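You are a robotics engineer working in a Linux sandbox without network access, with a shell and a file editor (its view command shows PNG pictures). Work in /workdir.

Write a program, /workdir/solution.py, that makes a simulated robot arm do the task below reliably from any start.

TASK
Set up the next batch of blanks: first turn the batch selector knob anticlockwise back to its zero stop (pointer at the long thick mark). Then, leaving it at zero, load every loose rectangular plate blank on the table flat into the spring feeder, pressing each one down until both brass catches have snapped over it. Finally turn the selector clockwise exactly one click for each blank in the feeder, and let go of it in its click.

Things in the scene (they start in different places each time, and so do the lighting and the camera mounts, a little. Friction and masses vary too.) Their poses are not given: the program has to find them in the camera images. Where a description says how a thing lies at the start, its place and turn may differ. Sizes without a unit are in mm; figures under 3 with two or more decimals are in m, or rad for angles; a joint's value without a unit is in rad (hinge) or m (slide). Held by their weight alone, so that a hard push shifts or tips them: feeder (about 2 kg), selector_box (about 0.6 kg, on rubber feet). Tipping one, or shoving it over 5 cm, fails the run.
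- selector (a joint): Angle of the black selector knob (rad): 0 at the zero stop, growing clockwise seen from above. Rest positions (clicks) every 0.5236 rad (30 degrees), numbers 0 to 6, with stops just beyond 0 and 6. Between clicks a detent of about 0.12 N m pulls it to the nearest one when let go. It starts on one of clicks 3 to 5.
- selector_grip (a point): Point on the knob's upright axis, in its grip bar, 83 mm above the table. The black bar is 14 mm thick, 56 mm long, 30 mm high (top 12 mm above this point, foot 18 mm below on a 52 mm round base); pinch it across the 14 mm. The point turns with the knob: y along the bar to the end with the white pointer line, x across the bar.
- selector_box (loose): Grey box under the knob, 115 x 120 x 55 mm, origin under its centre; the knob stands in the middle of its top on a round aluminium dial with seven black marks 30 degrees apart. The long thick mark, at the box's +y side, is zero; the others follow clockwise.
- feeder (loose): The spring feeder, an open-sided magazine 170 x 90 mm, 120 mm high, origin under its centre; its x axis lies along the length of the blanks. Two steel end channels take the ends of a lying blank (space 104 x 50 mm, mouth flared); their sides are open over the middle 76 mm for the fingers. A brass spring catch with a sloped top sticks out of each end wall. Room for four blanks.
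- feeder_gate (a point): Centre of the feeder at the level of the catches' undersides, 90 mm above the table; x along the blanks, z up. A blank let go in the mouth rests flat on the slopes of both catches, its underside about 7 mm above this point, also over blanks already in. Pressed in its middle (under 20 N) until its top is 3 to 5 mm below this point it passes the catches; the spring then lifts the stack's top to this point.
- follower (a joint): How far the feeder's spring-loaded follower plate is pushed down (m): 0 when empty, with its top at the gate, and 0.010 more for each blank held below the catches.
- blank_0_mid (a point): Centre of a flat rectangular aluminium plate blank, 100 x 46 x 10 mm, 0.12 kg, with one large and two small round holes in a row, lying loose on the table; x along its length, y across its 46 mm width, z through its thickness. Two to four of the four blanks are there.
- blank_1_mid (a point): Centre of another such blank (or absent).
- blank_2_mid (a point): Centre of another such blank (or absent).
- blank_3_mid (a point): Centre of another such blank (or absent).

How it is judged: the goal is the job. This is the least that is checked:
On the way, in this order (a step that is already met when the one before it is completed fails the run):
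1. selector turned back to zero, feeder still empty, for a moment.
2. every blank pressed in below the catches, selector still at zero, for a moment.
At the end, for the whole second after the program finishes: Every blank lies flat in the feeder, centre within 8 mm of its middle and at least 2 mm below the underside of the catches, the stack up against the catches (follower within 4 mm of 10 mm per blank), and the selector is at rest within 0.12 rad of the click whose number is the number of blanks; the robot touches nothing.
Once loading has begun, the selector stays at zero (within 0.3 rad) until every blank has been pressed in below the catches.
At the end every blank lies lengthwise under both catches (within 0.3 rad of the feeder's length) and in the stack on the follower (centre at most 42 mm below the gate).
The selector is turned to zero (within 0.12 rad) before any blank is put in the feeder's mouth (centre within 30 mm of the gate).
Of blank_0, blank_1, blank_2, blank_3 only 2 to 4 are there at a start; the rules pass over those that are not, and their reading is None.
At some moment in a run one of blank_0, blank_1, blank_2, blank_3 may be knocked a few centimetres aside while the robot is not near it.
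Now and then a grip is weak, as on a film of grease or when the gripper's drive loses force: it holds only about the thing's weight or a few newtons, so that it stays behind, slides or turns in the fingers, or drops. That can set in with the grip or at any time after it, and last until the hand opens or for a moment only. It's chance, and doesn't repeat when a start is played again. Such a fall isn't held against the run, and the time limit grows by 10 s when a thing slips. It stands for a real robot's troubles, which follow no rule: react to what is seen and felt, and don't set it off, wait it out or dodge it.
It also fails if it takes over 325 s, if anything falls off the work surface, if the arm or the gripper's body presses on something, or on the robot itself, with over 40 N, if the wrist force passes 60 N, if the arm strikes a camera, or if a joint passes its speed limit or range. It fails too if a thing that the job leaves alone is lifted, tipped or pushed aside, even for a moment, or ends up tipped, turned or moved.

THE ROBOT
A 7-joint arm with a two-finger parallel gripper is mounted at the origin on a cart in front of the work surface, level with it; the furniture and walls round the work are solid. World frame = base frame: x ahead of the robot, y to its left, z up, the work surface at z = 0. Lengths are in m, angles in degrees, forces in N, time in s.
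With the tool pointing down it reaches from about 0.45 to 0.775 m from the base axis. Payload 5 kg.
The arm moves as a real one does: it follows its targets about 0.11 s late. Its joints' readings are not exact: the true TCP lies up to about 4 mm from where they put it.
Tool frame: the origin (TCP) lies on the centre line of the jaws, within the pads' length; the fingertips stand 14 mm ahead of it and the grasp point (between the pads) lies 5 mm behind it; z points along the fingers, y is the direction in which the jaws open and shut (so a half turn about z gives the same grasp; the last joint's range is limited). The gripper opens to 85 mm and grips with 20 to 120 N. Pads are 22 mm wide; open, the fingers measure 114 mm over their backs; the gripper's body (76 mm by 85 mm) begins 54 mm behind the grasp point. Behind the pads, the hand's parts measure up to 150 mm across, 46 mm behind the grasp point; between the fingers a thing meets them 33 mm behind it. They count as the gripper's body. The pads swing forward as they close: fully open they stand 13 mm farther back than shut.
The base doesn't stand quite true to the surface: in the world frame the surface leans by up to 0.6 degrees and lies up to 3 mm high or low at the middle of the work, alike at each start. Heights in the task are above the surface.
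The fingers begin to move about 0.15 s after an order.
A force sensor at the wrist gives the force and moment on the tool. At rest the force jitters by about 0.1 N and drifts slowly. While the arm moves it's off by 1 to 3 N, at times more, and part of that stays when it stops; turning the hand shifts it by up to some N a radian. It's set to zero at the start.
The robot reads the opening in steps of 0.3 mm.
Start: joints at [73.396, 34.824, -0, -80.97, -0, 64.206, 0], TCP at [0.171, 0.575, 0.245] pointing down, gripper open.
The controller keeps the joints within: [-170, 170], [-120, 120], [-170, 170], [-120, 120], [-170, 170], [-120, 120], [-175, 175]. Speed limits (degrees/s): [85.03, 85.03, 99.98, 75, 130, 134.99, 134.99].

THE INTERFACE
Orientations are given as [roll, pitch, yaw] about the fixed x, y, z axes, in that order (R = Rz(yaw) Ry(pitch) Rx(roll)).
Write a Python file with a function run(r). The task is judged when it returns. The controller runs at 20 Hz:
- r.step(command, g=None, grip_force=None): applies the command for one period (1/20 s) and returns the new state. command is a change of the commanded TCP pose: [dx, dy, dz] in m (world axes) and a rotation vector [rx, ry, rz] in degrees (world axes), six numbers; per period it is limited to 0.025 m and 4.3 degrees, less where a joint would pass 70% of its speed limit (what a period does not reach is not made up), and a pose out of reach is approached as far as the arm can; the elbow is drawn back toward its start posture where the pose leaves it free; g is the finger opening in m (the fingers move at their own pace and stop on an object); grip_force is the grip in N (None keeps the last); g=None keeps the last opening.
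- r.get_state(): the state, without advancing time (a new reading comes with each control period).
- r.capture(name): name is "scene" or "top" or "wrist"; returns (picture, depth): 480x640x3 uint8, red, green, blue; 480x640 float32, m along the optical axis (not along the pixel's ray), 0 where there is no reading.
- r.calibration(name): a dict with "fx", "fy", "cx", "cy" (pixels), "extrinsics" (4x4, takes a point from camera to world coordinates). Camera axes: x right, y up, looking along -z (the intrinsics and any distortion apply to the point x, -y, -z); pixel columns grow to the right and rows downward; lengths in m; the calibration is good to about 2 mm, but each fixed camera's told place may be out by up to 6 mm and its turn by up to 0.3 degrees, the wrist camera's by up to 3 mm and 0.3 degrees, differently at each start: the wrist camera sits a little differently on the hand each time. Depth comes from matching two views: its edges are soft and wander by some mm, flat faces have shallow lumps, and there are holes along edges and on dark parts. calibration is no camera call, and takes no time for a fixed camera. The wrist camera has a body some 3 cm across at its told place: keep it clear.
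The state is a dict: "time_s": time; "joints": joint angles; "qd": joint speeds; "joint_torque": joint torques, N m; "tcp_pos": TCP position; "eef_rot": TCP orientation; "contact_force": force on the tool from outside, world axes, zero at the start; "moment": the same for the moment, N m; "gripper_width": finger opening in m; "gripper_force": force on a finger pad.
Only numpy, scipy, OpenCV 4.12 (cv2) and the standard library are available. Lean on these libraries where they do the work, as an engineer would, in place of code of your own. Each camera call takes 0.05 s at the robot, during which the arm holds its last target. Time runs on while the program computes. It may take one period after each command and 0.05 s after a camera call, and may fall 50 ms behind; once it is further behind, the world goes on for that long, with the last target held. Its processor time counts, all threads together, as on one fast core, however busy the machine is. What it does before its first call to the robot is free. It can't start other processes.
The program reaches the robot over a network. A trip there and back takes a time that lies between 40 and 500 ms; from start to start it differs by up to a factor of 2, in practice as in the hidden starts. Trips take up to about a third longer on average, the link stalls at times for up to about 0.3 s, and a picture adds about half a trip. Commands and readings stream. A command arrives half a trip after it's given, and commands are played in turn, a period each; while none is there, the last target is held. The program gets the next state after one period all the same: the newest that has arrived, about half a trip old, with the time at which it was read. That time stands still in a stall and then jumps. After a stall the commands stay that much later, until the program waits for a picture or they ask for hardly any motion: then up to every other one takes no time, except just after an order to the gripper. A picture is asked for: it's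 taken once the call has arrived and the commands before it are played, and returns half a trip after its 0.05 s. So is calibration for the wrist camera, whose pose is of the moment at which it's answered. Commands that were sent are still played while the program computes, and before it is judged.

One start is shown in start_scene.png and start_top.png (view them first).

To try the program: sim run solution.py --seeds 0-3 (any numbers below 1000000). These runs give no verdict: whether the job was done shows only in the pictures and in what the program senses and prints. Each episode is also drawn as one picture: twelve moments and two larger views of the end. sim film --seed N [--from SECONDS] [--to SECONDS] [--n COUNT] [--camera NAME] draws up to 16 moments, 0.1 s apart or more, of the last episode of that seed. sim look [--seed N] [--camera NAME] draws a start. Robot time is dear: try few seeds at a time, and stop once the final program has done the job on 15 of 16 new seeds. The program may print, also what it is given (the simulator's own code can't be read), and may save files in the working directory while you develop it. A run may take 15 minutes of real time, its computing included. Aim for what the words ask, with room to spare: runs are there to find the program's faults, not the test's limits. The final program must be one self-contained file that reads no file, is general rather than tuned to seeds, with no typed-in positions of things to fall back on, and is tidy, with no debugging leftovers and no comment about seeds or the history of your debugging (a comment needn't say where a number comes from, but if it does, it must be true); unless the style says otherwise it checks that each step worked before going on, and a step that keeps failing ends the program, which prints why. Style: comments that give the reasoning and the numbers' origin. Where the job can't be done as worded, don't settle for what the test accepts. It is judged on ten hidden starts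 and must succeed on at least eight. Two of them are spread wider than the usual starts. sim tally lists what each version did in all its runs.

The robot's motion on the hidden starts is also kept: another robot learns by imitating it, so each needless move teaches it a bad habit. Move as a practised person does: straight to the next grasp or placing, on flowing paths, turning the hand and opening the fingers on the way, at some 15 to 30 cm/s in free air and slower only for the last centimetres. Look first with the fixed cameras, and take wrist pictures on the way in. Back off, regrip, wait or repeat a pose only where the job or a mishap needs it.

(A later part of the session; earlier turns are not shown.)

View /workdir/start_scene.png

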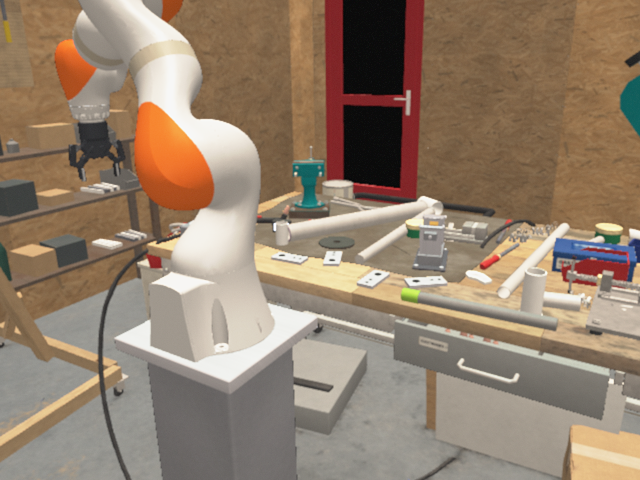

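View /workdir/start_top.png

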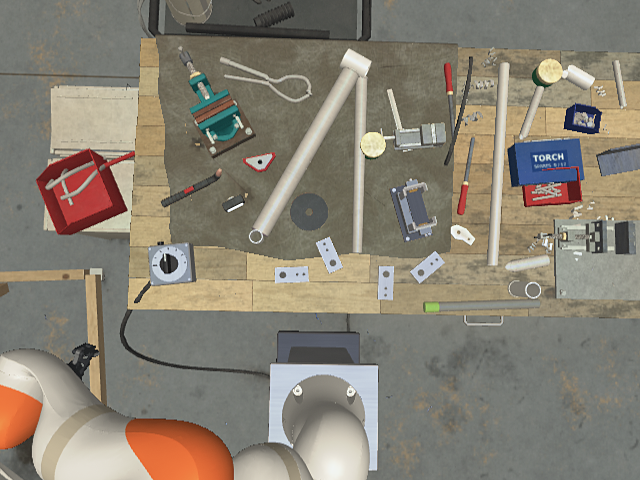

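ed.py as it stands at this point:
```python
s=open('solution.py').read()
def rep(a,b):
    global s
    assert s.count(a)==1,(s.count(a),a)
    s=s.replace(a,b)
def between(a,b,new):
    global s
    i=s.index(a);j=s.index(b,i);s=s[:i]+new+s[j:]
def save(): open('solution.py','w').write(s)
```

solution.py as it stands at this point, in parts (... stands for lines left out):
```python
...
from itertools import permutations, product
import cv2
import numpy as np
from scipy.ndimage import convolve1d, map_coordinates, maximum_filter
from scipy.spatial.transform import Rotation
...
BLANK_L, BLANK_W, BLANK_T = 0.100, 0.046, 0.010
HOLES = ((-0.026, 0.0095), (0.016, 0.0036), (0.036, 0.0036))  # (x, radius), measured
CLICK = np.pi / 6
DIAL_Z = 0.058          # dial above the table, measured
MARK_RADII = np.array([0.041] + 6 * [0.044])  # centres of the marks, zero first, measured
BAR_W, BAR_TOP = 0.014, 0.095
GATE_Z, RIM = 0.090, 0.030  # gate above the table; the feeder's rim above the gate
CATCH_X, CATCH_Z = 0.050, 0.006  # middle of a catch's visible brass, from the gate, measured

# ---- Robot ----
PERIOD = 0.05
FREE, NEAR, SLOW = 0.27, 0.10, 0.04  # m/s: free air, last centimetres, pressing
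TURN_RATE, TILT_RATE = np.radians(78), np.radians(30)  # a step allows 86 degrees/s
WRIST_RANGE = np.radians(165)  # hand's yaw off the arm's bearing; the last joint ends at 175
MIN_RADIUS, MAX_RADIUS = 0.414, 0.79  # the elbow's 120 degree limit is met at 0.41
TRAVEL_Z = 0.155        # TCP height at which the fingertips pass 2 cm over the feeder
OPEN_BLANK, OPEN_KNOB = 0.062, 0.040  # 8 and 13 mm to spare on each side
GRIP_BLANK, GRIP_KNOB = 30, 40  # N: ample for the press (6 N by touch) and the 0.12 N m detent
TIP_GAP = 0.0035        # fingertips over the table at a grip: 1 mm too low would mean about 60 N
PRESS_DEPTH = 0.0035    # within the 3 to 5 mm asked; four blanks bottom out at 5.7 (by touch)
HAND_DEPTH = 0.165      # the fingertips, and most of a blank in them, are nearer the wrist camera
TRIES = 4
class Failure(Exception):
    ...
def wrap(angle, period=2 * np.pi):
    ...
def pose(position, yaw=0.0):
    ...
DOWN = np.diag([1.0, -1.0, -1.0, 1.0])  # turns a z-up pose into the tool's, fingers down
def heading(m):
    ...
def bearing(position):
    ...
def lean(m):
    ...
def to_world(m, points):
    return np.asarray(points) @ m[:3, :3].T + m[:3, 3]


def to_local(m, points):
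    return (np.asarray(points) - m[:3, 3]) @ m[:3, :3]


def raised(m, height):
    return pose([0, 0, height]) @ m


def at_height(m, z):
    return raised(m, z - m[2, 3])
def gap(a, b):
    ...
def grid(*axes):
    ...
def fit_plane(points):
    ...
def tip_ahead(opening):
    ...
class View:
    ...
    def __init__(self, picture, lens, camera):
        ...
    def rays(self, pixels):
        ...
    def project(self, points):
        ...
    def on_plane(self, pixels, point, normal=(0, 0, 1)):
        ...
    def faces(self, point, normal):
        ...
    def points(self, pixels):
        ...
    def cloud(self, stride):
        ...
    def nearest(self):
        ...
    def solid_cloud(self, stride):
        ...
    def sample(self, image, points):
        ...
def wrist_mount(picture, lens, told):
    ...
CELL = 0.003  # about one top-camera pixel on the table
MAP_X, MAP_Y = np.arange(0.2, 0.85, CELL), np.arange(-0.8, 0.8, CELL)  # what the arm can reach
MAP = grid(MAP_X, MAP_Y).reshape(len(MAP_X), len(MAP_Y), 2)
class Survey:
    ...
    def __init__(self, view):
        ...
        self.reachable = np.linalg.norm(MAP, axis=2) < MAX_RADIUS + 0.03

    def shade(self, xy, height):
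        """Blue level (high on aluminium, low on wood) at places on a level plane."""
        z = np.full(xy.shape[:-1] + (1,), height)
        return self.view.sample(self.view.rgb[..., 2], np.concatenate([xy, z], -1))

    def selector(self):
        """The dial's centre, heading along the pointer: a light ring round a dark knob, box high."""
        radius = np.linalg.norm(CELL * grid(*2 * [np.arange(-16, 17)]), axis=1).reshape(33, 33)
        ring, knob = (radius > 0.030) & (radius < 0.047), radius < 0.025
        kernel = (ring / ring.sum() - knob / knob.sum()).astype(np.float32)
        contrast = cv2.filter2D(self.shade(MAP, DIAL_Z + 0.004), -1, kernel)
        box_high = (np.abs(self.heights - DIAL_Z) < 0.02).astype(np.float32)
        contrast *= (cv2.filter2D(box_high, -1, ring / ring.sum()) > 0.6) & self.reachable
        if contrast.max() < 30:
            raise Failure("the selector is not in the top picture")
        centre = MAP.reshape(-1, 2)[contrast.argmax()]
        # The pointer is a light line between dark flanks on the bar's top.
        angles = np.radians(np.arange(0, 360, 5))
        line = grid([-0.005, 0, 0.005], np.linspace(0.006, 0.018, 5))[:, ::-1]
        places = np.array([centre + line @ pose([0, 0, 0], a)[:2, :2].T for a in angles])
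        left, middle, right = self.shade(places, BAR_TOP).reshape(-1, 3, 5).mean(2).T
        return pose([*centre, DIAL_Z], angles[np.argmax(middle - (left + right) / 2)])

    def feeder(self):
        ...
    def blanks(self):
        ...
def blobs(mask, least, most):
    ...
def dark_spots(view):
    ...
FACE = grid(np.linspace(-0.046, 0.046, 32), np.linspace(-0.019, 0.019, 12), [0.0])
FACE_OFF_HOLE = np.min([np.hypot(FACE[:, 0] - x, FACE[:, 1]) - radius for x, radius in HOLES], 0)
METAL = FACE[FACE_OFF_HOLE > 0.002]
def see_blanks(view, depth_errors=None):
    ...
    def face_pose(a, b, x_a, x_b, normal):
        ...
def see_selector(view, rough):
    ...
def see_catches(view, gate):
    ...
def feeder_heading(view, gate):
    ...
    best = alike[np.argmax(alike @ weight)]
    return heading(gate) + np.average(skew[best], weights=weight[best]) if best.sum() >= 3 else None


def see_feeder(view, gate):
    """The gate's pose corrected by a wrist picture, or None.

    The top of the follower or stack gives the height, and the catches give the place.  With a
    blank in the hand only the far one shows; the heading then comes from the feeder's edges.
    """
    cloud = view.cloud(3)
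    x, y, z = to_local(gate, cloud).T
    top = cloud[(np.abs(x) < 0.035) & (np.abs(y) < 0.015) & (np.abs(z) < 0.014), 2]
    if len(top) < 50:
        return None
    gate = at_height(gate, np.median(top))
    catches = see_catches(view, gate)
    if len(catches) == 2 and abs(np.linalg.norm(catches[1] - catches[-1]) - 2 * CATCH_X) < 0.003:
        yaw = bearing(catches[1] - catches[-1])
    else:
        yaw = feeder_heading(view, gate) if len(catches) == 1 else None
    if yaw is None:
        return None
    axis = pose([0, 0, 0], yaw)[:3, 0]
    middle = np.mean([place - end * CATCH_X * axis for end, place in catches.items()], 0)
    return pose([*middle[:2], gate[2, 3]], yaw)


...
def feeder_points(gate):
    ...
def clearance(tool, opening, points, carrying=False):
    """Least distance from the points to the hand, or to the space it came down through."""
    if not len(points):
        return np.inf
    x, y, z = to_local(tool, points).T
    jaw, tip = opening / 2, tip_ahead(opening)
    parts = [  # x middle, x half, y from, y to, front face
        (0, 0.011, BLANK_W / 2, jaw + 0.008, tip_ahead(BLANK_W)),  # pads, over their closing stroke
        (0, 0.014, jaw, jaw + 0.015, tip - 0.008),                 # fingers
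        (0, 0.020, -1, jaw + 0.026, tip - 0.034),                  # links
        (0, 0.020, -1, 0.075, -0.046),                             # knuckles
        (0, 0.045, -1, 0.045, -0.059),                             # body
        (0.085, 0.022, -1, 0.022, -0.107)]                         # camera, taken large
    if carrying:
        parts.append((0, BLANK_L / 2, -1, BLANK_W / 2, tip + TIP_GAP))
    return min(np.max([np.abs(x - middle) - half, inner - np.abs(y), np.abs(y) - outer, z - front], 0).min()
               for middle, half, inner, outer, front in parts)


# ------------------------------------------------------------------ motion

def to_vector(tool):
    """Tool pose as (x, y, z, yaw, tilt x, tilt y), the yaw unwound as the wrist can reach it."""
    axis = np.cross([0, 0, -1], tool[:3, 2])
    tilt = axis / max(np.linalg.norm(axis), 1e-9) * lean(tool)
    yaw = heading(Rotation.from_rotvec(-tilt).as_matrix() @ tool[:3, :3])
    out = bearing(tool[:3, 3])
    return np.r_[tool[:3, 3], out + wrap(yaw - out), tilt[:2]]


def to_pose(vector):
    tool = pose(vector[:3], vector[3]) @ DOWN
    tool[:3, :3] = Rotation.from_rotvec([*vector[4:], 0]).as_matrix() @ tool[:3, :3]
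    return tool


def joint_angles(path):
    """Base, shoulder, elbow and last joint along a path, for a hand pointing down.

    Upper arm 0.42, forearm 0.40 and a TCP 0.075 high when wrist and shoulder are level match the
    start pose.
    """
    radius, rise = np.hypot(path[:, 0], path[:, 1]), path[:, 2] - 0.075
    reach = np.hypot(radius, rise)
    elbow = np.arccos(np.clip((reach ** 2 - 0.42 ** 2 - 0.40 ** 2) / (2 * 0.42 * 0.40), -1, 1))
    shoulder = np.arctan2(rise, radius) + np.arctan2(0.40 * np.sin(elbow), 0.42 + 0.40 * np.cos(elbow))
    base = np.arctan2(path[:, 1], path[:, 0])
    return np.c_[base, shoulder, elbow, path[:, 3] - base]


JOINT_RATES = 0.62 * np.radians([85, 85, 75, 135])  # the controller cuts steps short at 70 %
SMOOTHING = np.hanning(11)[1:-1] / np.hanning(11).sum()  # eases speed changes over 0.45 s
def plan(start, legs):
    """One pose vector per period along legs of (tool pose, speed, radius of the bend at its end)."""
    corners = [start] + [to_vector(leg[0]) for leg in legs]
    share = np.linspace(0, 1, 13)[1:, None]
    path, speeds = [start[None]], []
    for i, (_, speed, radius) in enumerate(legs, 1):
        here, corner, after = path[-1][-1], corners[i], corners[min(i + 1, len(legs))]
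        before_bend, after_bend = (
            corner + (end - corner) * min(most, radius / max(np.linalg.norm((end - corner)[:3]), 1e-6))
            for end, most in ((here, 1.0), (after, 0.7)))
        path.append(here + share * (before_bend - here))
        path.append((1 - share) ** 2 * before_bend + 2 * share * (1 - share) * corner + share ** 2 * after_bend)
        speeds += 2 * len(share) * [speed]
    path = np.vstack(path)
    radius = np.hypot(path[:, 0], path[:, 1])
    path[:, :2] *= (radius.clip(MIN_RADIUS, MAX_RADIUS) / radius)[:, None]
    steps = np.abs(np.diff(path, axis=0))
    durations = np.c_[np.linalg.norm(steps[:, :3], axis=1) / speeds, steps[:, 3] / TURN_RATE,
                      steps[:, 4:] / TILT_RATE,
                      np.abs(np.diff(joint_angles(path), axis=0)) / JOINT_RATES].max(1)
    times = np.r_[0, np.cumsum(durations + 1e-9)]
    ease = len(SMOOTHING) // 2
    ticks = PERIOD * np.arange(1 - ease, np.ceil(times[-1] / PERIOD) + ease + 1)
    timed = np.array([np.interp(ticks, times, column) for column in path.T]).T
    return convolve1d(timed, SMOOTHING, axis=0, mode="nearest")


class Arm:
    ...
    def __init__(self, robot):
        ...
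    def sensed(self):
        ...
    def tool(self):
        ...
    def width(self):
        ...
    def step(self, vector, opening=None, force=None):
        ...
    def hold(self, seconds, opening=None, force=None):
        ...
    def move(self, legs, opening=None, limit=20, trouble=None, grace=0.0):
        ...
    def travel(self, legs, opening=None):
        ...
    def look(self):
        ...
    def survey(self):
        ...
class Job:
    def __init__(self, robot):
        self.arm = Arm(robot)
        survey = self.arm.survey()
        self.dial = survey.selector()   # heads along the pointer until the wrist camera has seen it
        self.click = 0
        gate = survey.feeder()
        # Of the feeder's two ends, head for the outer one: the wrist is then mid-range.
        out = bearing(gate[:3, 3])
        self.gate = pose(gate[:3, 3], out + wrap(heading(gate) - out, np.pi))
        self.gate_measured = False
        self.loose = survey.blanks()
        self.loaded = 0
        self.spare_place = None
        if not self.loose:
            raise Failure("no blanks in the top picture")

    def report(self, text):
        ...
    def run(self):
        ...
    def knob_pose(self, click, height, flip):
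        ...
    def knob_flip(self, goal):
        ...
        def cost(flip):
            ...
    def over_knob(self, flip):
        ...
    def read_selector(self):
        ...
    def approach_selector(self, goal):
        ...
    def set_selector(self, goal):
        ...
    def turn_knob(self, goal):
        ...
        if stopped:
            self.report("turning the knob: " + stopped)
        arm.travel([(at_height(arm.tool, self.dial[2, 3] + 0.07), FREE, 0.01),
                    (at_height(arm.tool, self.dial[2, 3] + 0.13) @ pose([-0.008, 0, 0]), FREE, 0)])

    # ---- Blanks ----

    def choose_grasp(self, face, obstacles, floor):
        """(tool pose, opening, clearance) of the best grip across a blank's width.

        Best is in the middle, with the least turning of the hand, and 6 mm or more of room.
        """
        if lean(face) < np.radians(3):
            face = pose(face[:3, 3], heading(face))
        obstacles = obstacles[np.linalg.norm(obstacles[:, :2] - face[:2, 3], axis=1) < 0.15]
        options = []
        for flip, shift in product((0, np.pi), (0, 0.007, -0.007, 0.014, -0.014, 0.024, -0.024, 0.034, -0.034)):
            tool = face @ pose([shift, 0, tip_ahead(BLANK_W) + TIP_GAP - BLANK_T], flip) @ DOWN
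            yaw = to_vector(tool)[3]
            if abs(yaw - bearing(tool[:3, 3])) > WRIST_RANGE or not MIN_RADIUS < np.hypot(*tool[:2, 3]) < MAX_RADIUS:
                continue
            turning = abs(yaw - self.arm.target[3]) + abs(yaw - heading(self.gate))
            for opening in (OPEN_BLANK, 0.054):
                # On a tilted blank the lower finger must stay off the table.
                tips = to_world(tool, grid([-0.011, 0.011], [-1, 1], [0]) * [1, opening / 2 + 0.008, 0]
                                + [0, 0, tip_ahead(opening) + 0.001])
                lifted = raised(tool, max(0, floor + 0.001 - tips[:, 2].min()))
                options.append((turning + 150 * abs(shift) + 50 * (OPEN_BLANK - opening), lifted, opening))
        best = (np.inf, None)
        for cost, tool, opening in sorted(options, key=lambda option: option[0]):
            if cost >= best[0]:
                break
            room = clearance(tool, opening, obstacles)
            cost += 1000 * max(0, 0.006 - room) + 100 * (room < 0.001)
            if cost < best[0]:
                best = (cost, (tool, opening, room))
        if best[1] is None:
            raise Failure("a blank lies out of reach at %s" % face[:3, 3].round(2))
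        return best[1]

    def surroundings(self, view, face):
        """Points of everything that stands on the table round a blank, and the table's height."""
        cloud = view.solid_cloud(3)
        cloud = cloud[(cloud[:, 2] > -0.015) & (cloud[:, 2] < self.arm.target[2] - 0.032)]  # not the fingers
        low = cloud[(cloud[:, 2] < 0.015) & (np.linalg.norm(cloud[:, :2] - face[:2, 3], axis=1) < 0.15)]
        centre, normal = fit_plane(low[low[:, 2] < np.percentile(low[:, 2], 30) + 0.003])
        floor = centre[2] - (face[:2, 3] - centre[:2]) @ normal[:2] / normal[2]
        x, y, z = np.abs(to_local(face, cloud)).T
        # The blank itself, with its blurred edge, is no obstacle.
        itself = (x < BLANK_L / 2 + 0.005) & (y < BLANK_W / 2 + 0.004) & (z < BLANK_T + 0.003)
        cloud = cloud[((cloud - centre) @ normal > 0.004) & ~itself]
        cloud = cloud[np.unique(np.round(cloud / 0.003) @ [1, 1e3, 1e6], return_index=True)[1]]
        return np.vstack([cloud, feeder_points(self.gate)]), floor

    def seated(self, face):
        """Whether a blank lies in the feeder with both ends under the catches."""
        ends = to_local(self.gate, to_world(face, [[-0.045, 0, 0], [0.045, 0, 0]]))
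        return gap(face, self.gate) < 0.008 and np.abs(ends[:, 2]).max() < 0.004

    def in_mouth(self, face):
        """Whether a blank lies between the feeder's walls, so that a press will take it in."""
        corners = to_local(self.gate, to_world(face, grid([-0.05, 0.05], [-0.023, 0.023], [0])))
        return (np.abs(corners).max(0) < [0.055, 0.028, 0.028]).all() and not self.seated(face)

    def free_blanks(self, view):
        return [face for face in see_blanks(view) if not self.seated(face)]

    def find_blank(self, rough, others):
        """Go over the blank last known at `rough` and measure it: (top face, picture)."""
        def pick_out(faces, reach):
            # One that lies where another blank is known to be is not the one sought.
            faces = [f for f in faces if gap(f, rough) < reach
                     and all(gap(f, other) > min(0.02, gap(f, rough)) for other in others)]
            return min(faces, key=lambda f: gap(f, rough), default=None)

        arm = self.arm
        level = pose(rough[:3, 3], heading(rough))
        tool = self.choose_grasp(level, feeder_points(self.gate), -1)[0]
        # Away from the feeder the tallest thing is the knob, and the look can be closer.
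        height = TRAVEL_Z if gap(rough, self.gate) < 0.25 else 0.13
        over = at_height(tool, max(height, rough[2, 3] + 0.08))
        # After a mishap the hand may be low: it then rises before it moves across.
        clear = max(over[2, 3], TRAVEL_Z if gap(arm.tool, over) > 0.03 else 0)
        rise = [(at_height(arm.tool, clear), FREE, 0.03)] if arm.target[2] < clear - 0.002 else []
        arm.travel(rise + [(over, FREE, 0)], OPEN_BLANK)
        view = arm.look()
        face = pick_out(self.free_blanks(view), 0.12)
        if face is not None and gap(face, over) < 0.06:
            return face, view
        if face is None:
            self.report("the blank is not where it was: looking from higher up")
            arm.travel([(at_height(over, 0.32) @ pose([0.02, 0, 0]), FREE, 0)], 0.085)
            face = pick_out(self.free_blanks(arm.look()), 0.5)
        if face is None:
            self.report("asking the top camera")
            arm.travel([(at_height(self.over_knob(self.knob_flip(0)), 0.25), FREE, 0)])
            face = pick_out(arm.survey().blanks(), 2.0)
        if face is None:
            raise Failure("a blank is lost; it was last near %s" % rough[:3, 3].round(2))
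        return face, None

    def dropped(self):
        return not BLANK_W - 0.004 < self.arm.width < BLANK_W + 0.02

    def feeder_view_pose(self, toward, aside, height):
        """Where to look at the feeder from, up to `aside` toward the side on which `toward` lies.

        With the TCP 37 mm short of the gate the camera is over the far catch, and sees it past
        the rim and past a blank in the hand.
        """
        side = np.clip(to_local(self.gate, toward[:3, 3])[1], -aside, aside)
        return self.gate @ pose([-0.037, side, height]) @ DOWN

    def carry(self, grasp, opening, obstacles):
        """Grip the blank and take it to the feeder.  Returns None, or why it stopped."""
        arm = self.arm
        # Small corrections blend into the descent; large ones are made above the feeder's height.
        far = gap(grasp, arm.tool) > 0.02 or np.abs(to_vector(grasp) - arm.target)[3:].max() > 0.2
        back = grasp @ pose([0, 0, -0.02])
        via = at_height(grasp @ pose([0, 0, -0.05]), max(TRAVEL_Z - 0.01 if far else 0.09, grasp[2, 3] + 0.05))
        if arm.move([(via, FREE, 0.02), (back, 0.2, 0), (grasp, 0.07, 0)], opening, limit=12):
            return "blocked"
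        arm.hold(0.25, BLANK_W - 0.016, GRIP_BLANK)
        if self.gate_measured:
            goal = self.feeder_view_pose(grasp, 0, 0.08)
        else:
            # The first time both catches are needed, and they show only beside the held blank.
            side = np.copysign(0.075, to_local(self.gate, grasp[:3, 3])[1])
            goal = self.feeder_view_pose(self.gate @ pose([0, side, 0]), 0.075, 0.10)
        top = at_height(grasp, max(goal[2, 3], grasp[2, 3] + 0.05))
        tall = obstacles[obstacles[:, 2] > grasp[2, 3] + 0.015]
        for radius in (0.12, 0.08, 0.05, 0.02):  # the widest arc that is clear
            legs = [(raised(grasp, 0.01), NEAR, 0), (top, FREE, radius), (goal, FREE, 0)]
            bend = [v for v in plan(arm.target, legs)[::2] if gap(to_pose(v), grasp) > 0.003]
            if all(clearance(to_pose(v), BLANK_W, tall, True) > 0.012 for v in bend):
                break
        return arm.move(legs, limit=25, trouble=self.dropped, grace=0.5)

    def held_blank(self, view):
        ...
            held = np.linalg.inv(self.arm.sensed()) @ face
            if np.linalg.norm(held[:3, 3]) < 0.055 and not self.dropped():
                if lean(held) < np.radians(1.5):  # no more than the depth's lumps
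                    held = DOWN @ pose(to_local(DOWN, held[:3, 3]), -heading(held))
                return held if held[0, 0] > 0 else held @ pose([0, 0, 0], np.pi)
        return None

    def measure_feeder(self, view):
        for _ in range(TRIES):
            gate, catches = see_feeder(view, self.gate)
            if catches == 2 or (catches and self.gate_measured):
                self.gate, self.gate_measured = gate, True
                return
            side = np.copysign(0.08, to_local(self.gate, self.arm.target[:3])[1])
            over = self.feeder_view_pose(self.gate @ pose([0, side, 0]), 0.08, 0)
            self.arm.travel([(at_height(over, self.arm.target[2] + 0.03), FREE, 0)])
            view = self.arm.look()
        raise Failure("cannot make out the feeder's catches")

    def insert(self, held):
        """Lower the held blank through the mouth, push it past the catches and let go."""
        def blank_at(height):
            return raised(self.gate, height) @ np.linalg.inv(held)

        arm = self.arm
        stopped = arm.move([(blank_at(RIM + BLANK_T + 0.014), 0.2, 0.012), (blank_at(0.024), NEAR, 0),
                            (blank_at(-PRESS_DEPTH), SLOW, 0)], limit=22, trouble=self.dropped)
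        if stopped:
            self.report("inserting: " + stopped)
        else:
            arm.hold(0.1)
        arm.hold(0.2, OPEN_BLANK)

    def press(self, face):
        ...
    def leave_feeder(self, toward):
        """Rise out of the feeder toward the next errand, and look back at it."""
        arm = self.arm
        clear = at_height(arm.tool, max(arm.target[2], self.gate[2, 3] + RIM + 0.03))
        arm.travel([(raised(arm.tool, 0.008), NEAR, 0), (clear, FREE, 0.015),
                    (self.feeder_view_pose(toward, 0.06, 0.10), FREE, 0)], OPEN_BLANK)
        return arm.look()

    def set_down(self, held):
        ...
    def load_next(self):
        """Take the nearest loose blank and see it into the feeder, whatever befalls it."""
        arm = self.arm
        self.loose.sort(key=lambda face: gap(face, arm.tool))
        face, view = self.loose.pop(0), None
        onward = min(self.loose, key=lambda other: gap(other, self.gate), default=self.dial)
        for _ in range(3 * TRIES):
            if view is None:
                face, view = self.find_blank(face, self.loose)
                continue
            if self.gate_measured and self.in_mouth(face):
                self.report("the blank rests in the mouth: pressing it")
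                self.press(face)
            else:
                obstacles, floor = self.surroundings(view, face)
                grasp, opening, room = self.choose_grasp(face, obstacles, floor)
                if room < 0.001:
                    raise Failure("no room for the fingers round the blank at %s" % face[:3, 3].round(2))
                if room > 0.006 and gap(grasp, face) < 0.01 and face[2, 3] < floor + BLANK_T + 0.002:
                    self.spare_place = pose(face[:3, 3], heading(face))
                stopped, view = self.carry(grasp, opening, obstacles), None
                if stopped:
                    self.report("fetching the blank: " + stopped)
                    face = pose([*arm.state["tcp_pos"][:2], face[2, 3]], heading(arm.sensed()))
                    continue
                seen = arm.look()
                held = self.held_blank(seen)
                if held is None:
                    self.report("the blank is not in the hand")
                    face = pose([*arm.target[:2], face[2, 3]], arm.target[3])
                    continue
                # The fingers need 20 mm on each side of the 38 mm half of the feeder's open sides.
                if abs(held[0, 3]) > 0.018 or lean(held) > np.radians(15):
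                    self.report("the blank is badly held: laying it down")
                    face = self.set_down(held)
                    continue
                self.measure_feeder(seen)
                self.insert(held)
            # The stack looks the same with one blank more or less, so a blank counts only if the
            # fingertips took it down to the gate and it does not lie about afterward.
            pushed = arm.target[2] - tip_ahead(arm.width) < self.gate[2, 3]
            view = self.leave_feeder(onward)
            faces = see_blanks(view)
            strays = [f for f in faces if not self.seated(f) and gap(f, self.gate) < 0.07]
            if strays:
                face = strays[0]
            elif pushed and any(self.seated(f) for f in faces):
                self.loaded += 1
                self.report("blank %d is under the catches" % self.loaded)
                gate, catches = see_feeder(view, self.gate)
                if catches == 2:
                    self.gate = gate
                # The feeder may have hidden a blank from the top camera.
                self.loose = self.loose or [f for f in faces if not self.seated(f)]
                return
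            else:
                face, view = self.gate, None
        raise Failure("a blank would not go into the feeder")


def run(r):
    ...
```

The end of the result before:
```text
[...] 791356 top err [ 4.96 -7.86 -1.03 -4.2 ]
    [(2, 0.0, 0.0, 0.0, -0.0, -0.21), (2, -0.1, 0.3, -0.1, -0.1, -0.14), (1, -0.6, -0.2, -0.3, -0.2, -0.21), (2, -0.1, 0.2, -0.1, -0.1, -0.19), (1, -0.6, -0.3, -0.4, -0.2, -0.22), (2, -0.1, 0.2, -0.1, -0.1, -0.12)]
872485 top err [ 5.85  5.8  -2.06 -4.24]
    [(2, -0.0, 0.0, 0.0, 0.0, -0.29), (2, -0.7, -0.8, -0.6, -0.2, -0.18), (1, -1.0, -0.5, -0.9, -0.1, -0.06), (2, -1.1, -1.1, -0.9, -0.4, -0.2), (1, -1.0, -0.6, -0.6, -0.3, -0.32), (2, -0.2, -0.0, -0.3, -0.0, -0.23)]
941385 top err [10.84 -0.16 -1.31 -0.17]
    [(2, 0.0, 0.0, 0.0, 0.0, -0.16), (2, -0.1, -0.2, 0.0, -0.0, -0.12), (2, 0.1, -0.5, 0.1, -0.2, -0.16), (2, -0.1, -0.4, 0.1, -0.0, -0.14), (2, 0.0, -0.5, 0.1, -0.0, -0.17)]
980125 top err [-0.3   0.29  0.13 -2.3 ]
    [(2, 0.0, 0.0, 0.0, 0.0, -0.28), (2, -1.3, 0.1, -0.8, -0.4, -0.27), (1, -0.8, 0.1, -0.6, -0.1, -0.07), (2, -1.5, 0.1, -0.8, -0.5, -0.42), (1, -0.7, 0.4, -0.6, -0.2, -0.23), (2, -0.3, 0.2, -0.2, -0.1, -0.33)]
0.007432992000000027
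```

```bash
cd /workdir; python3 - <<'E'
from ed import *
import ed
between("    The top of the follower or stack gives the height, and","    cloud = view.cloud(3)\n    x, y, z = to_local(gate","""    The top of the follower or stack gives the height, the edges give the heading, and the catches
    give the place.  The far one, which alone shows past a blank in the hand, is enough.
    \"\"\"
""")
between("    catches = see_catches(view, gate)\n    if len(catches) == 2","    axis = pose(","""    catches, yaw = see_catches(view, gate), feeder_heading(view, gate)
    if not catches or yaw is None:
        return None
""")
rep("""MIN_RADIUS, MAX_RADIUS = 0.414, 0.79  # the elbow's 120 degree limit is met at 0.41
""","""WRIST_BACK = 0.286      # wrist behind the TCP, from the start pose
MIN_RADIUS, MAX_RADIUS = 0.414, 0.79  # wrist from the base axis; the elbow's limit is met at 0.41
""")
rep("""def raised(m, height):""","""def tilted(m, rotation_vector):
    \"\"\"A pose turned about its own origin, on a world axis.\"\"\"
    m = m.copy()
    m[:3, :3] = Rotation.from_rotvec(rotation_vector).as_matrix() @ m[:3, :3]
    return m


def raised(m, height):""")
rep("""    tool = pose(vector[:3], vector[3]) @ DOWN
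    tool[:3, :3] = Rotation.from_rotvec([*vector[4:], 0]).as_matrix() @ tool[:3, :3]
    return tool
""","""    return tilted(pose(vector[:3], vector[3]) @ DOWN, [*vector[4:], 0])


def wrist_radius(tool):
    return np.hypot(*to_world(tool, [0, 0, -WRIST_BACK])[:2])


def reachable(tool):
    return (MIN_RADIUS < wrist_radius(tool) < MAX_RADIUS
            and abs(to_vector(tool)[3] - bearing(tool[:3, 3])) < WRIST_RANGE)
""")
rep("""    yaw = heading(Rotation.from_rotvec(-tilt).as_matrix() @ tool[:3, :3])
    out = bearing(tool[:3, 3])
    return np.r_[tool[:3, 3], out + wrap(yaw - out), tilt[:2]]""","""    out = bearing(tool[:3, 3])
    return np.r_[tool[:3, 3], out + wrap(heading(tilted(tool, -tilt)) - out), tilt[:2]]""")
between("def joint_angles(path):","    reach = np.hypot(radius, rise)",'''def wrist_path(path):
    """Where the wrist is along a path of pose vectors."""
    return path[:, :3] + Rotation.from_rotvec(np.c_[path[:, 4:], np.zeros(len(path))]).apply([0, 0, WRIST_BACK])


def joint_angles(path):
    """Base, shoulder, elbow and last joint along a path, with the elbow straight up.

    A shoulder 0.36 high, an upper arm of 0.42 and a forearm of 0.40 match the start pose.
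    """
    wrist = wrist_path(path)
    radius, rise = np.hypot(wrist[:, 0], wrist[:, 1]), wrist[:, 2] - 0.36
''')
rep("base = np.arctan2(path[:, 1], path[:, 0])","base = np.arctan2(wrist[:, 1], wrist[:, 0])")
rep("""    radius = np.hypot(path[:, 0], path[:, 1])
    path[:, :2] *= (radius.clip(MIN_RADIUS, MAX_RADIUS) / radius)[:, None]
""","""    # A straight line may cut through the ring that the wrist cannot enter: go round it.
    wrist = wrist_path(path)[:, :2]
    radius = np.linalg.norm(wrist, axis=1, keepdims=True)
    path[:, :2] += wrist * (radius.clip(MIN_RADIUS, MAX_RADIUS) / radius - 1)
""")
rep("""    jaw, tip = opening / 2, tip_ahead(opening)
""","""    jaw, tip, shut = opening / 2, tip_ahead(opening), min(opening, BLANK_W)
""")
rep("(0, 0.011, BLANK_W / 2, jaw + 0.008, tip_ahead(BLANK_W)),  # pads, over their closing stroke","(0, 0.011, shut / 2, jaw + 0.008, tip_ahead(shut)),        # pads, over their closing stroke")
rep("""# ------------------------------------------------------------------ motion
""",'''def above_floor(tool, opening, floor):
    """The tool pose, raised if a corner of a tilted fingertip, open or gripping, is near the table."""
    corners = np.vstack([grid([-0.011, 0.011], [-w / 2 - 0.008, w / 2 + 0.008], [tip_ahead(w)])
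                         for w in (opening, min(opening, BLANK_W))])
    return raised(tool, max(0, floor + TIP_GAP - 0.001 - to_world(tool, corners)[:, 2].min()))


# ------------------------------------------------------------------ motion
''')
rep("""    def selector(self):""","""    def on_bench(self, points):
        cells = np.round((points[:, :2] - MAP[0, 0]) / CELL)
        return (map_coordinates(self.heights, cells.T, order=0, cval=-1) > -0.05).all()

    def selector(self):""")
rep("""        survey = self.arm.survey()
        self.dial""","""        survey = self.survey = self.arm.survey()
        self.dial""")
rep("        self.gate_measured = False\n","")
between("    def choose_grasp(self","    def surroundings(",'''    def choose_grasp(self, face, obstacles, floor):
        """(tool pose, opening, clearance) of the best grip across a blank's width.

        Best is in the middle, with the least turning of the hand, and 6 mm or more of room.
        """
        if lean(face) < np.radians(3):
            face = pose(face[:3, 3], heading(face))
        obstacles = obstacles[np.linalg.norm(obstacles[:, :2] - face[:2, 3], axis=1) < 0.18]
        options = []
        for flip, shift in product((0, np.pi), (0, 0.007, -0.007, 0.014, -0.014, 0.024, -0.024, 0.034, -0.034)):
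            tool = face @ pose([shift, 0, tip_ahead(BLANK_W) + TIP_GAP - BLANK_T], flip) @ DOWN
            # Close to the base the hand must lean outward.  Across the blank, 4 degrees of that
            # leave the higher pad half of its hold.
            out = bearing(tool[:3, 3])
            outward = max(0, MIN_RADIUS + 0.002 - wrist_radius(tool)) / WRIST_BACK
            tool = tilted(tool, outward * np.array([-np.sin(out), np.cos(out), 0]))
            if not reachable(tool) or abs(tool[:3, 1] @ face[:3, 2]) > np.radians(4) or outward > np.radians(12):
                continue
            yaw = to_vector(tool)[3]
            cost = abs(yaw - self.arm.target[3]) + abs(yaw - heading(self.gate)) + 150 * abs(shift) + 10 * outward
            options += [(cost + extra, above_floor(tool, opening, floor), opening)
                        for opening, extra in ((OPEN_BLANK, 0), (0.054, 0.4))]
        best = (np.inf, (face @ DOWN, OPEN_BLANK, -1.0))
        for cost, tool, opening in sorted(options, key=lambda option: option[0]):
            if cost >= best[0]:
                break
            room = clearance(tool, opening, obstacles)
            cost += 1000 * max(0, 0.006 - room) + 100 * (room < LEAST_ROOM)
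            if cost < best[0]:
                best = (cost, (tool, opening, room))
        return best[1]

    def choose_push(self, face, obstacles, floor):
        """The shortest push with the shut fingertips that takes a blank to where it can be gripped.

        Returns (tool pose at the start, at the end, the blank's pose after it), or None.
        """
        face = pose(face[:3, 3], heading(face))
        corners = grid([-BLANK_L / 2, BLANK_L / 2], [-BLANK_W / 2, BLANK_W / 2], [0])
        ways = [heading(face) + k * np.pi / 2 for k in range(4)] + [heading(self.gate) + k * np.pi for k in (0, 1)]
        low = obstacles[obstacles[:, 2] < floor + 0.04]
        for distance, way in product(np.arange(0.03, 0.17, 0.025), ways):
            track = pose([*face[:2, 3], floor], way)
            slide = pose(distance * track[:3, 0])
            # The blank may brush what it already touches, but must not run into anything.
            swept = [pose(share * slide[:3, 3]) @ face for share in np.linspace(0, 1.1, 12)[1:]]
            if any((np.abs(to_local(place, low)[:, :2]) < corners[-1, :2] - 0.004).all(1).any() for place in swept):
                continue
            if not self.survey.on_bench(to_world(slide @ face, 1.6 * corners)) \\
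                    or self.choose_grasp(slide @ face, obstacles, floor)[2] < 0.005:
                continue
            rear = to_local(track, to_world(face, corners))[:, 0].min()
            # The hand's narrow side faces the neighbours, and may lean away from them.
            for slant, side in product(np.radians([0, 15, -15, 28, -28]), (1, -1)):
                tips = tilted(track @ pose([rear - 0.016, 0, 0], side * np.pi / 2) @ DOWN, slant * track[:3, 0])
                start = above_floor(tips @ pose([0, 0, -tip_ahead(0)]), 0, floor + 0.001)
                stroke = [pose(step * track[:3, 0]) @ start for step in np.linspace(0, distance + 0.008, 8)]
                if all(reachable(tool) and clearance(tool, 0, obstacles) > 0.002 for tool in stroke):
                    return start, stroke[-1], slide @ face
        return None

    def push_clear(self, face):
        """Slide a hemmed-in blank into the open.  Returns where it should be now."""
        arm = self.arm
        arm.travel([(at_height(pose(face[:3, 3], arm.target[3]) @ DOWN, 0.27), FREE, 0)], 0.085)
        push = self.choose_push(face, *self.surroundings(arm.look(), face))
        if push is None:
            raise Failure("no room for the fingers round the blank at %s" % face[:3, 3].round(2))
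        start, end, face = push
        clear = pose([0, 0, -0.17])
        if not arm.move([(start @ clear, FREE, 0.02), (start @ pose([0, 0, -0.02]), 0.2, 0), (start, SLOW, 0)],
                        0.0, limit=12):
            arm.move([(end, 0.06, 0)], limit=12)
        arm.travel([(arm.tool @ clear, FREE, 0)])
        return face

''')
rep("TRIES = 4\n","LEAST_ROOM = 0.001      # between the hand's model, which is taken large, and anything else\nTRIES = 4\n")
rep("""        if face is not None and gap(face, over) < 0.06:
""","""        if face is not None and gap(face, rough) > 0.025:
            self.report("the blank lies %.0f mm from where it was expected" % (1000 * gap(face, rough)))
        if face is not None and gap(face, over) < 0.06:
""")
between("    def feeder_view_pose(","    def carry(",'''    def feeder_view_pose(self, aside, height):
        """Where to look at the feeder from.

        With the TCP 37 mm short of the gate the camera is over the far catch, and sees it past
        the rim and past a blank in the hand.
        """
        return self.gate @ pose([-0.037, aside, height]) @ DOWN

''')
between("        if self.gate_measured:\n            goal","        top = at_height(grasp","        goal = self.feeder_view_pose(0, 0.08)\n")
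between("    def measure_feeder(","    def insert(",'''    def measure_feeder(self, view):
        for _ in range(TRIES):
            gate = see_feeder(view, self.gate)
            if gate is not None:
                self.gate = gate
                return
            # From higher up and to one side, both catches show beside the held blank.
            self.arm.travel([(at_height(self.feeder_view_pose(0.075, 0), self.arm.target[2] + 0.03), FREE, 0)])
            view = self.arm.look()
        raise Failure("cannot make out the feeder's catches")

''')
rep("""        arm.travel([(raised(arm.tool, 0.008), NEAR, 0), (clear, FREE, 0.015),
                    (self.feeder_view_pose(toward, 0.06, 0.10), FREE, 0)], OPEN_BLANK)""","""        aside = np.clip(to_local(self.gate, toward[:3, 3])[1], -0.06, 0.06)
        arm.travel([(raised(arm.tool, 0.008), NEAR, 0), (clear, FREE, 0.015),
                    (self.feeder_view_pose(aside, 0.10), FREE, 0)], OPEN_BLANK)""")
rep("""            if self.gate_measured and self.in_mouth(face):
                self.report("the blank rests in the mouth: pressing it")
                self.press(face)
""","""            if self.in_mouth(face):
                self.report("the blank rests in the mouth: pressing it")
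                self.press(face)
""")
rep("""                if room < 0.001:
                    raise Failure("no room for the fingers round the blank at %s" % face[:3, 3].round(2))
""","""                if room < LEAST_ROOM:
                    self.report("the blank is hemmed in: sliding it clear")
                    face, view = self.push_clear(face), None
                    continue
""")
between("                gate, catches = see_feeder(view, self.gate)\n                if catches == 2","                # The feeder may have hidden","")
save()
E
sed -n '/def find_blank/,$p' solution.py
```

```text
    def find_blank(self, rough, others):
        """Go over the blank last known at `rough` and measure it: (top face, picture)."""
        def pick_out(faces, reach):
            # One that lies where another blank is known to be is not the one sought.
            faces = [f for f in faces if gap(f, rough) < reach
                     and all(gap(f, other) > min(0.02, gap(f, rough)) for other in others)]
            return min(faces, key=lambda f: gap(f, rough), default=None)

        arm = self.arm
        level = pose(rough[:3, 3], heading(rough))
        tool = self.choose_grasp(level, feeder_points(self.gate), -1)[0]
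        # Away from the feeder the tallest thing is the knob, and the look can be closer.
        height = TRAVEL_Z if gap(rough, self.gate) < 0.25 else 0.13
        over = at_height(tool, max(height, rough[2, 3] + 0.08))
        # After a mishap the hand may be low: it then rises before it moves across.
        clear = max(over[2, 3], TRAVEL_Z if gap(arm.tool, over) > 0.03 else 0)
        rise = [(at_height(arm.tool, clear), FREE, 0.03)] if arm.target[2] < clear - 0.002 else []
        arm.travel(rise + [(over, FREE, 0)], OPEN_BLANK)
        view = arm.look()
        face = pick_out(self.free_blanks(view), 0.12)
        if face is not None and gap(face, rough) > 0.025:
            self.report("the blank lies %.0f mm from where it was expected" % (1000 * gap(face, rough)))
        if face is not None and gap(face, over) < 0.06:
            return face, view
        if face is None:
            self.report("the blank is not where it was: looking from higher up")
            arm.travel([(at_height(over, 0.32) @ pose([0.02, 0, 0]), FREE, 0)], 0.085)
            face = pick_out(self.free_blanks(arm.look()), 0.5)
        if face is None:
            self.report("asking the top camera")
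            arm.travel([(at_height(self.over_knob(self.knob_flip(0)), 0.25), FREE, 0)])
            face = pick_out(arm.survey().blanks(), 2.0)
        if face is None:
            raise Failure("a blank is lost; it was last near %s" % rough[:3, 3].round(2))
        return face, None

    def dropped(self):
        return not BLANK_W - 0.004 < self.arm.width < BLANK_W + 0.02

    def feeder_view_pose(self, aside, height):
        """Where to look at the feeder from.

        With the TCP 37 mm short of the gate the camera is over the far catch, and sees it past
        the rim and past a blank in the hand.
        """
        return self.gate @ pose([-0.037, aside, height]) @ DOWN

    def carry(self, grasp, opening, obstacles):
        """Grip the blank and take it to the feeder.  Returns None, or why it stopped."""
        arm = self.arm
        # Small corrections blend into the descent; large ones are made above the feeder's height.
        far = gap(grasp, arm.tool) > 0.02 or np.abs(to_vector(grasp) - arm.target)[3:].max() > 0.2
        back = grasp @ pose([0, 0, -0.02])
        via = at_height(grasp @ pose([0, 0, -0.05]), max(TRAVEL_Z - 0.01 if far else 0.09, grasp[2, 3] + 0.05))
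        if arm.move([(via, FREE, 0.02), (back, 0.2, 0), (grasp, 0.07, 0)], opening, limit=12):
            return "blocked"
        arm.hold(0.25, BLANK_W - 0.016, GRIP_BLANK)
        goal = self.feeder_view_pose(0, 0.08)
        top = at_height(grasp, max(goal[2, 3], grasp[2, 3] + 0.05))
        tall = obstacles[obstacles[:, 2] > grasp[2, 3] + 0.015]
        for radius in (0.12, 0.08, 0.05, 0.02):  # the widest arc that is clear
            legs = [(raised(grasp, 0.01), NEAR, 0), (top, FREE, radius), (goal, FREE, 0)]
            bend = [v for v in plan(arm.target, legs)[::2] if gap(to_pose(v), grasp) > 0.003]
            if all(clearance(to_pose(v), BLANK_W, tall, True) > 0.012 for v in bend):
                break
        return arm.move(legs, limit=25, trouble=self.dropped, grace=0.5)

    def held_blank(self, view):
        """Pose of the blank in the hand, in the tool's frame with x forward, or None."""
        for face in see_blanks(view):
            held = np.linalg.inv(self.arm.sensed()) @ face
            if np.linalg.norm(held[:3, 3]) < 0.055 and not self.dropped():
                if lean(held) < np.radians(1.5):  # no more than the depth's lumps
                    held = DOWN @ pose(to_local(DOWN, held[:3, 3]), -heading(held))
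                return held if held[0, 0] > 0 else held @ pose([0, 0, 0], np.pi)
        return None

    def measure_feeder(self, view):
        for _ in range(TRIES):
            gate = see_feeder(view, self.gate)
            if gate is not None:
                self.gate = gate
                return
            # From higher up and to one side, both catches show beside the held blank.
            self.arm.travel([(at_height(self.feeder_view_pose(0.075, 0), self.arm.target[2] + 0.03), FREE, 0)])
            view = self.arm.look()
        raise Failure("cannot make out the feeder's catches")

    def insert(self, held):
        """Lower the held blank through the mouth, push it past the catches and let go."""
        def blank_at(height):
            return raised(self.gate, height) @ np.linalg.inv(held)

        arm = self.arm
        stopped = arm.move([(blank_at(RIM + BLANK_T + 0.014), 0.2, 0.012), (blank_at(0.024), NEAR, 0),
                            (blank_at(-PRESS_DEPTH), SLOW, 0)], limit=22, trouble=self.dropped)
        if stopped:
            self.report("inserting: " + stopped)
        else:
            arm.hold(0.1)
        arm.hold(0.2, OPEN_BLANK)

    def press(self, face):
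        """Press a blank that lies in the mouth past the catches with the shut fingertips."""
        arm = self.arm
        # If one end is already in, press toward the other.
        slope = to_local(self.gate, face[:3, 3] + face[:3, 0]) - to_local(self.gate, face[:3, 3])
        toward = np.clip(0.2 * slope[0] * slope[2], -0.02, 0.02)
        tool = self.gate @ pose([toward, 0, tip_ahead(0)]) @ DOWN
        top = face[2, 3] - self.gate[2, 3]
        if arm.move([(raised(tool, RIM + 0.025), 0.2, 0.012), (raised(tool, top + 0.006), NEAR, 0),
                     (raised(tool, -PRESS_DEPTH), SLOW, 0)], 0.0, limit=22):
            self.report("pressing: blocked")
        else:
            arm.hold(0.1)

    def leave_feeder(self, toward):
        """Rise out of the feeder toward the next errand, and look back at it."""
        arm = self.arm
        clear = at_height(arm.tool, max(arm.target[2], self.gate[2, 3] + RIM + 0.03))
        aside = np.clip(to_local(self.gate, toward[:3, 3])[1], -0.06, 0.06)
        arm.travel([(raised(arm.tool, 0.008), NEAR, 0), (clear, FREE, 0.015),
                    (self.feeder_view_pose(aside, 0.10), FREE, 0)], OPEN_BLANK)
        return arm.look()

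    def set_down(self, held):
        """Lay a badly held blank back where a blank has been gripped with room to spare."""
        if self.spare_place is None:
            raise Failure("a blank is badly held and there is no place to lay it down")
        arm = self.arm
        place = self.spare_place
        place = place @ pose([0, 0, 0], np.pi * (np.cos(heading(place) - bearing(place[:3, 3])) < 0))
        # The hand stays upright and stops with the blank's lowest corner 3 mm over the table.
        tool = place @ DOWN @ pose([-held[0, 3], 0, 0])
        corners = to_world(held, grid([-0.05, 0.05], [-0.023, 0.023], [0, -BLANK_T]))
        tool = raised(tool, max(corners[:, 2].max(), tip_ahead(BLANK_W)) - BLANK_T + 0.003)
        arm.move([(at_height(tool, arm.target[2]), FREE, 0.03), (raised(tool, 0.02), 0.2, 0), (tool, SLOW, 0)],
                 limit=15)
        arm.hold(0.3, OPEN_BLANK)
        return place

    def load_next(self):
        """Take the nearest loose blank and see it into the feeder, whatever befalls it."""
        arm = self.arm
        self.loose.sort(key=lambda face: gap(face, arm.tool))
        face, view = self.loose.pop(0), None
        onward = min(self.loose, key=lambda other: gap(other, self.gate), default=self.dial)
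        for _ in range(3 * TRIES):
            if view is None:
                face, view = self.find_blank(face, self.loose)
                continue
            if self.in_mouth(face):
                self.report("the blank rests in the mouth: pressing it")
                self.press(face)
            else:
                obstacles, floor = self.surroundings(view, face)
                grasp, opening, room = self.choose_grasp(face, obstacles, floor)
                if room < LEAST_ROOM:
                    self.report("the blank is hemmed in: sliding it clear")
                    face, view = self.push_clear(face), None
                    continue
                if room > 0.006 and gap(grasp, face) < 0.01 and face[2, 3] < floor + BLANK_T + 0.002:
                    self.spare_place = pose(face[:3, 3], heading(face))
                stopped, view = self.carry(grasp, opening, obstacles), None
                if stopped:
                    self.report("fetching the blank: " + stopped)
                    face = pose([*arm.state["tcp_pos"][:2], face[2, 3]], heading(arm.sensed()))
                    continue
                seen = arm.look()
                held = self.held_blank(seen)
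                if held is None:
                    self.report("the blank is not in the hand")
                    face = pose([*arm.target[:2], face[2, 3]], arm.target[3])
                    continue
                # The fingers need 20 mm on each side of the 38 mm half of the feeder's open sides.
                if abs(held[0, 3]) > 0.018 or lean(held) > np.radians(15):
                    self.report("the blank is badly held: laying it down")
                    face = self.set_down(held)
                    continue
                self.measure_feeder(seen)
                self.insert(held)
            # The stack looks the same with one blank more or less, so a blank counts only if the
            # fingertips took it down to the gate and it does not lie about afterward.
            pushed = arm.target[2] - tip_ahead(arm.width) < self.gate[2, 3]
            view = self.leave_feeder(onward)
            faces = see_blanks(view)
            strays = [f for f in faces if not self.seated(f) and gap(f, self.gate) < 0.07]
            if strays:
                face = strays[0]
            elif pushed and any(self.seated(f) for f in faces):
                self.loaded += 1
                self.report("blank %d is under the catches" % self.loaded)
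                # The feeder may have hidden a blank from the top camera.
                self.loose = self.loose or [f for f in faces if not self.seated(f)]
                return
            else:
                face, view = self.gate, None
        raise Failure("a blank would not go into the feeder")


def run(r):
    try:
        Job(r).run()
    except Failure as failure:
        print("Stopped:", failure)
```

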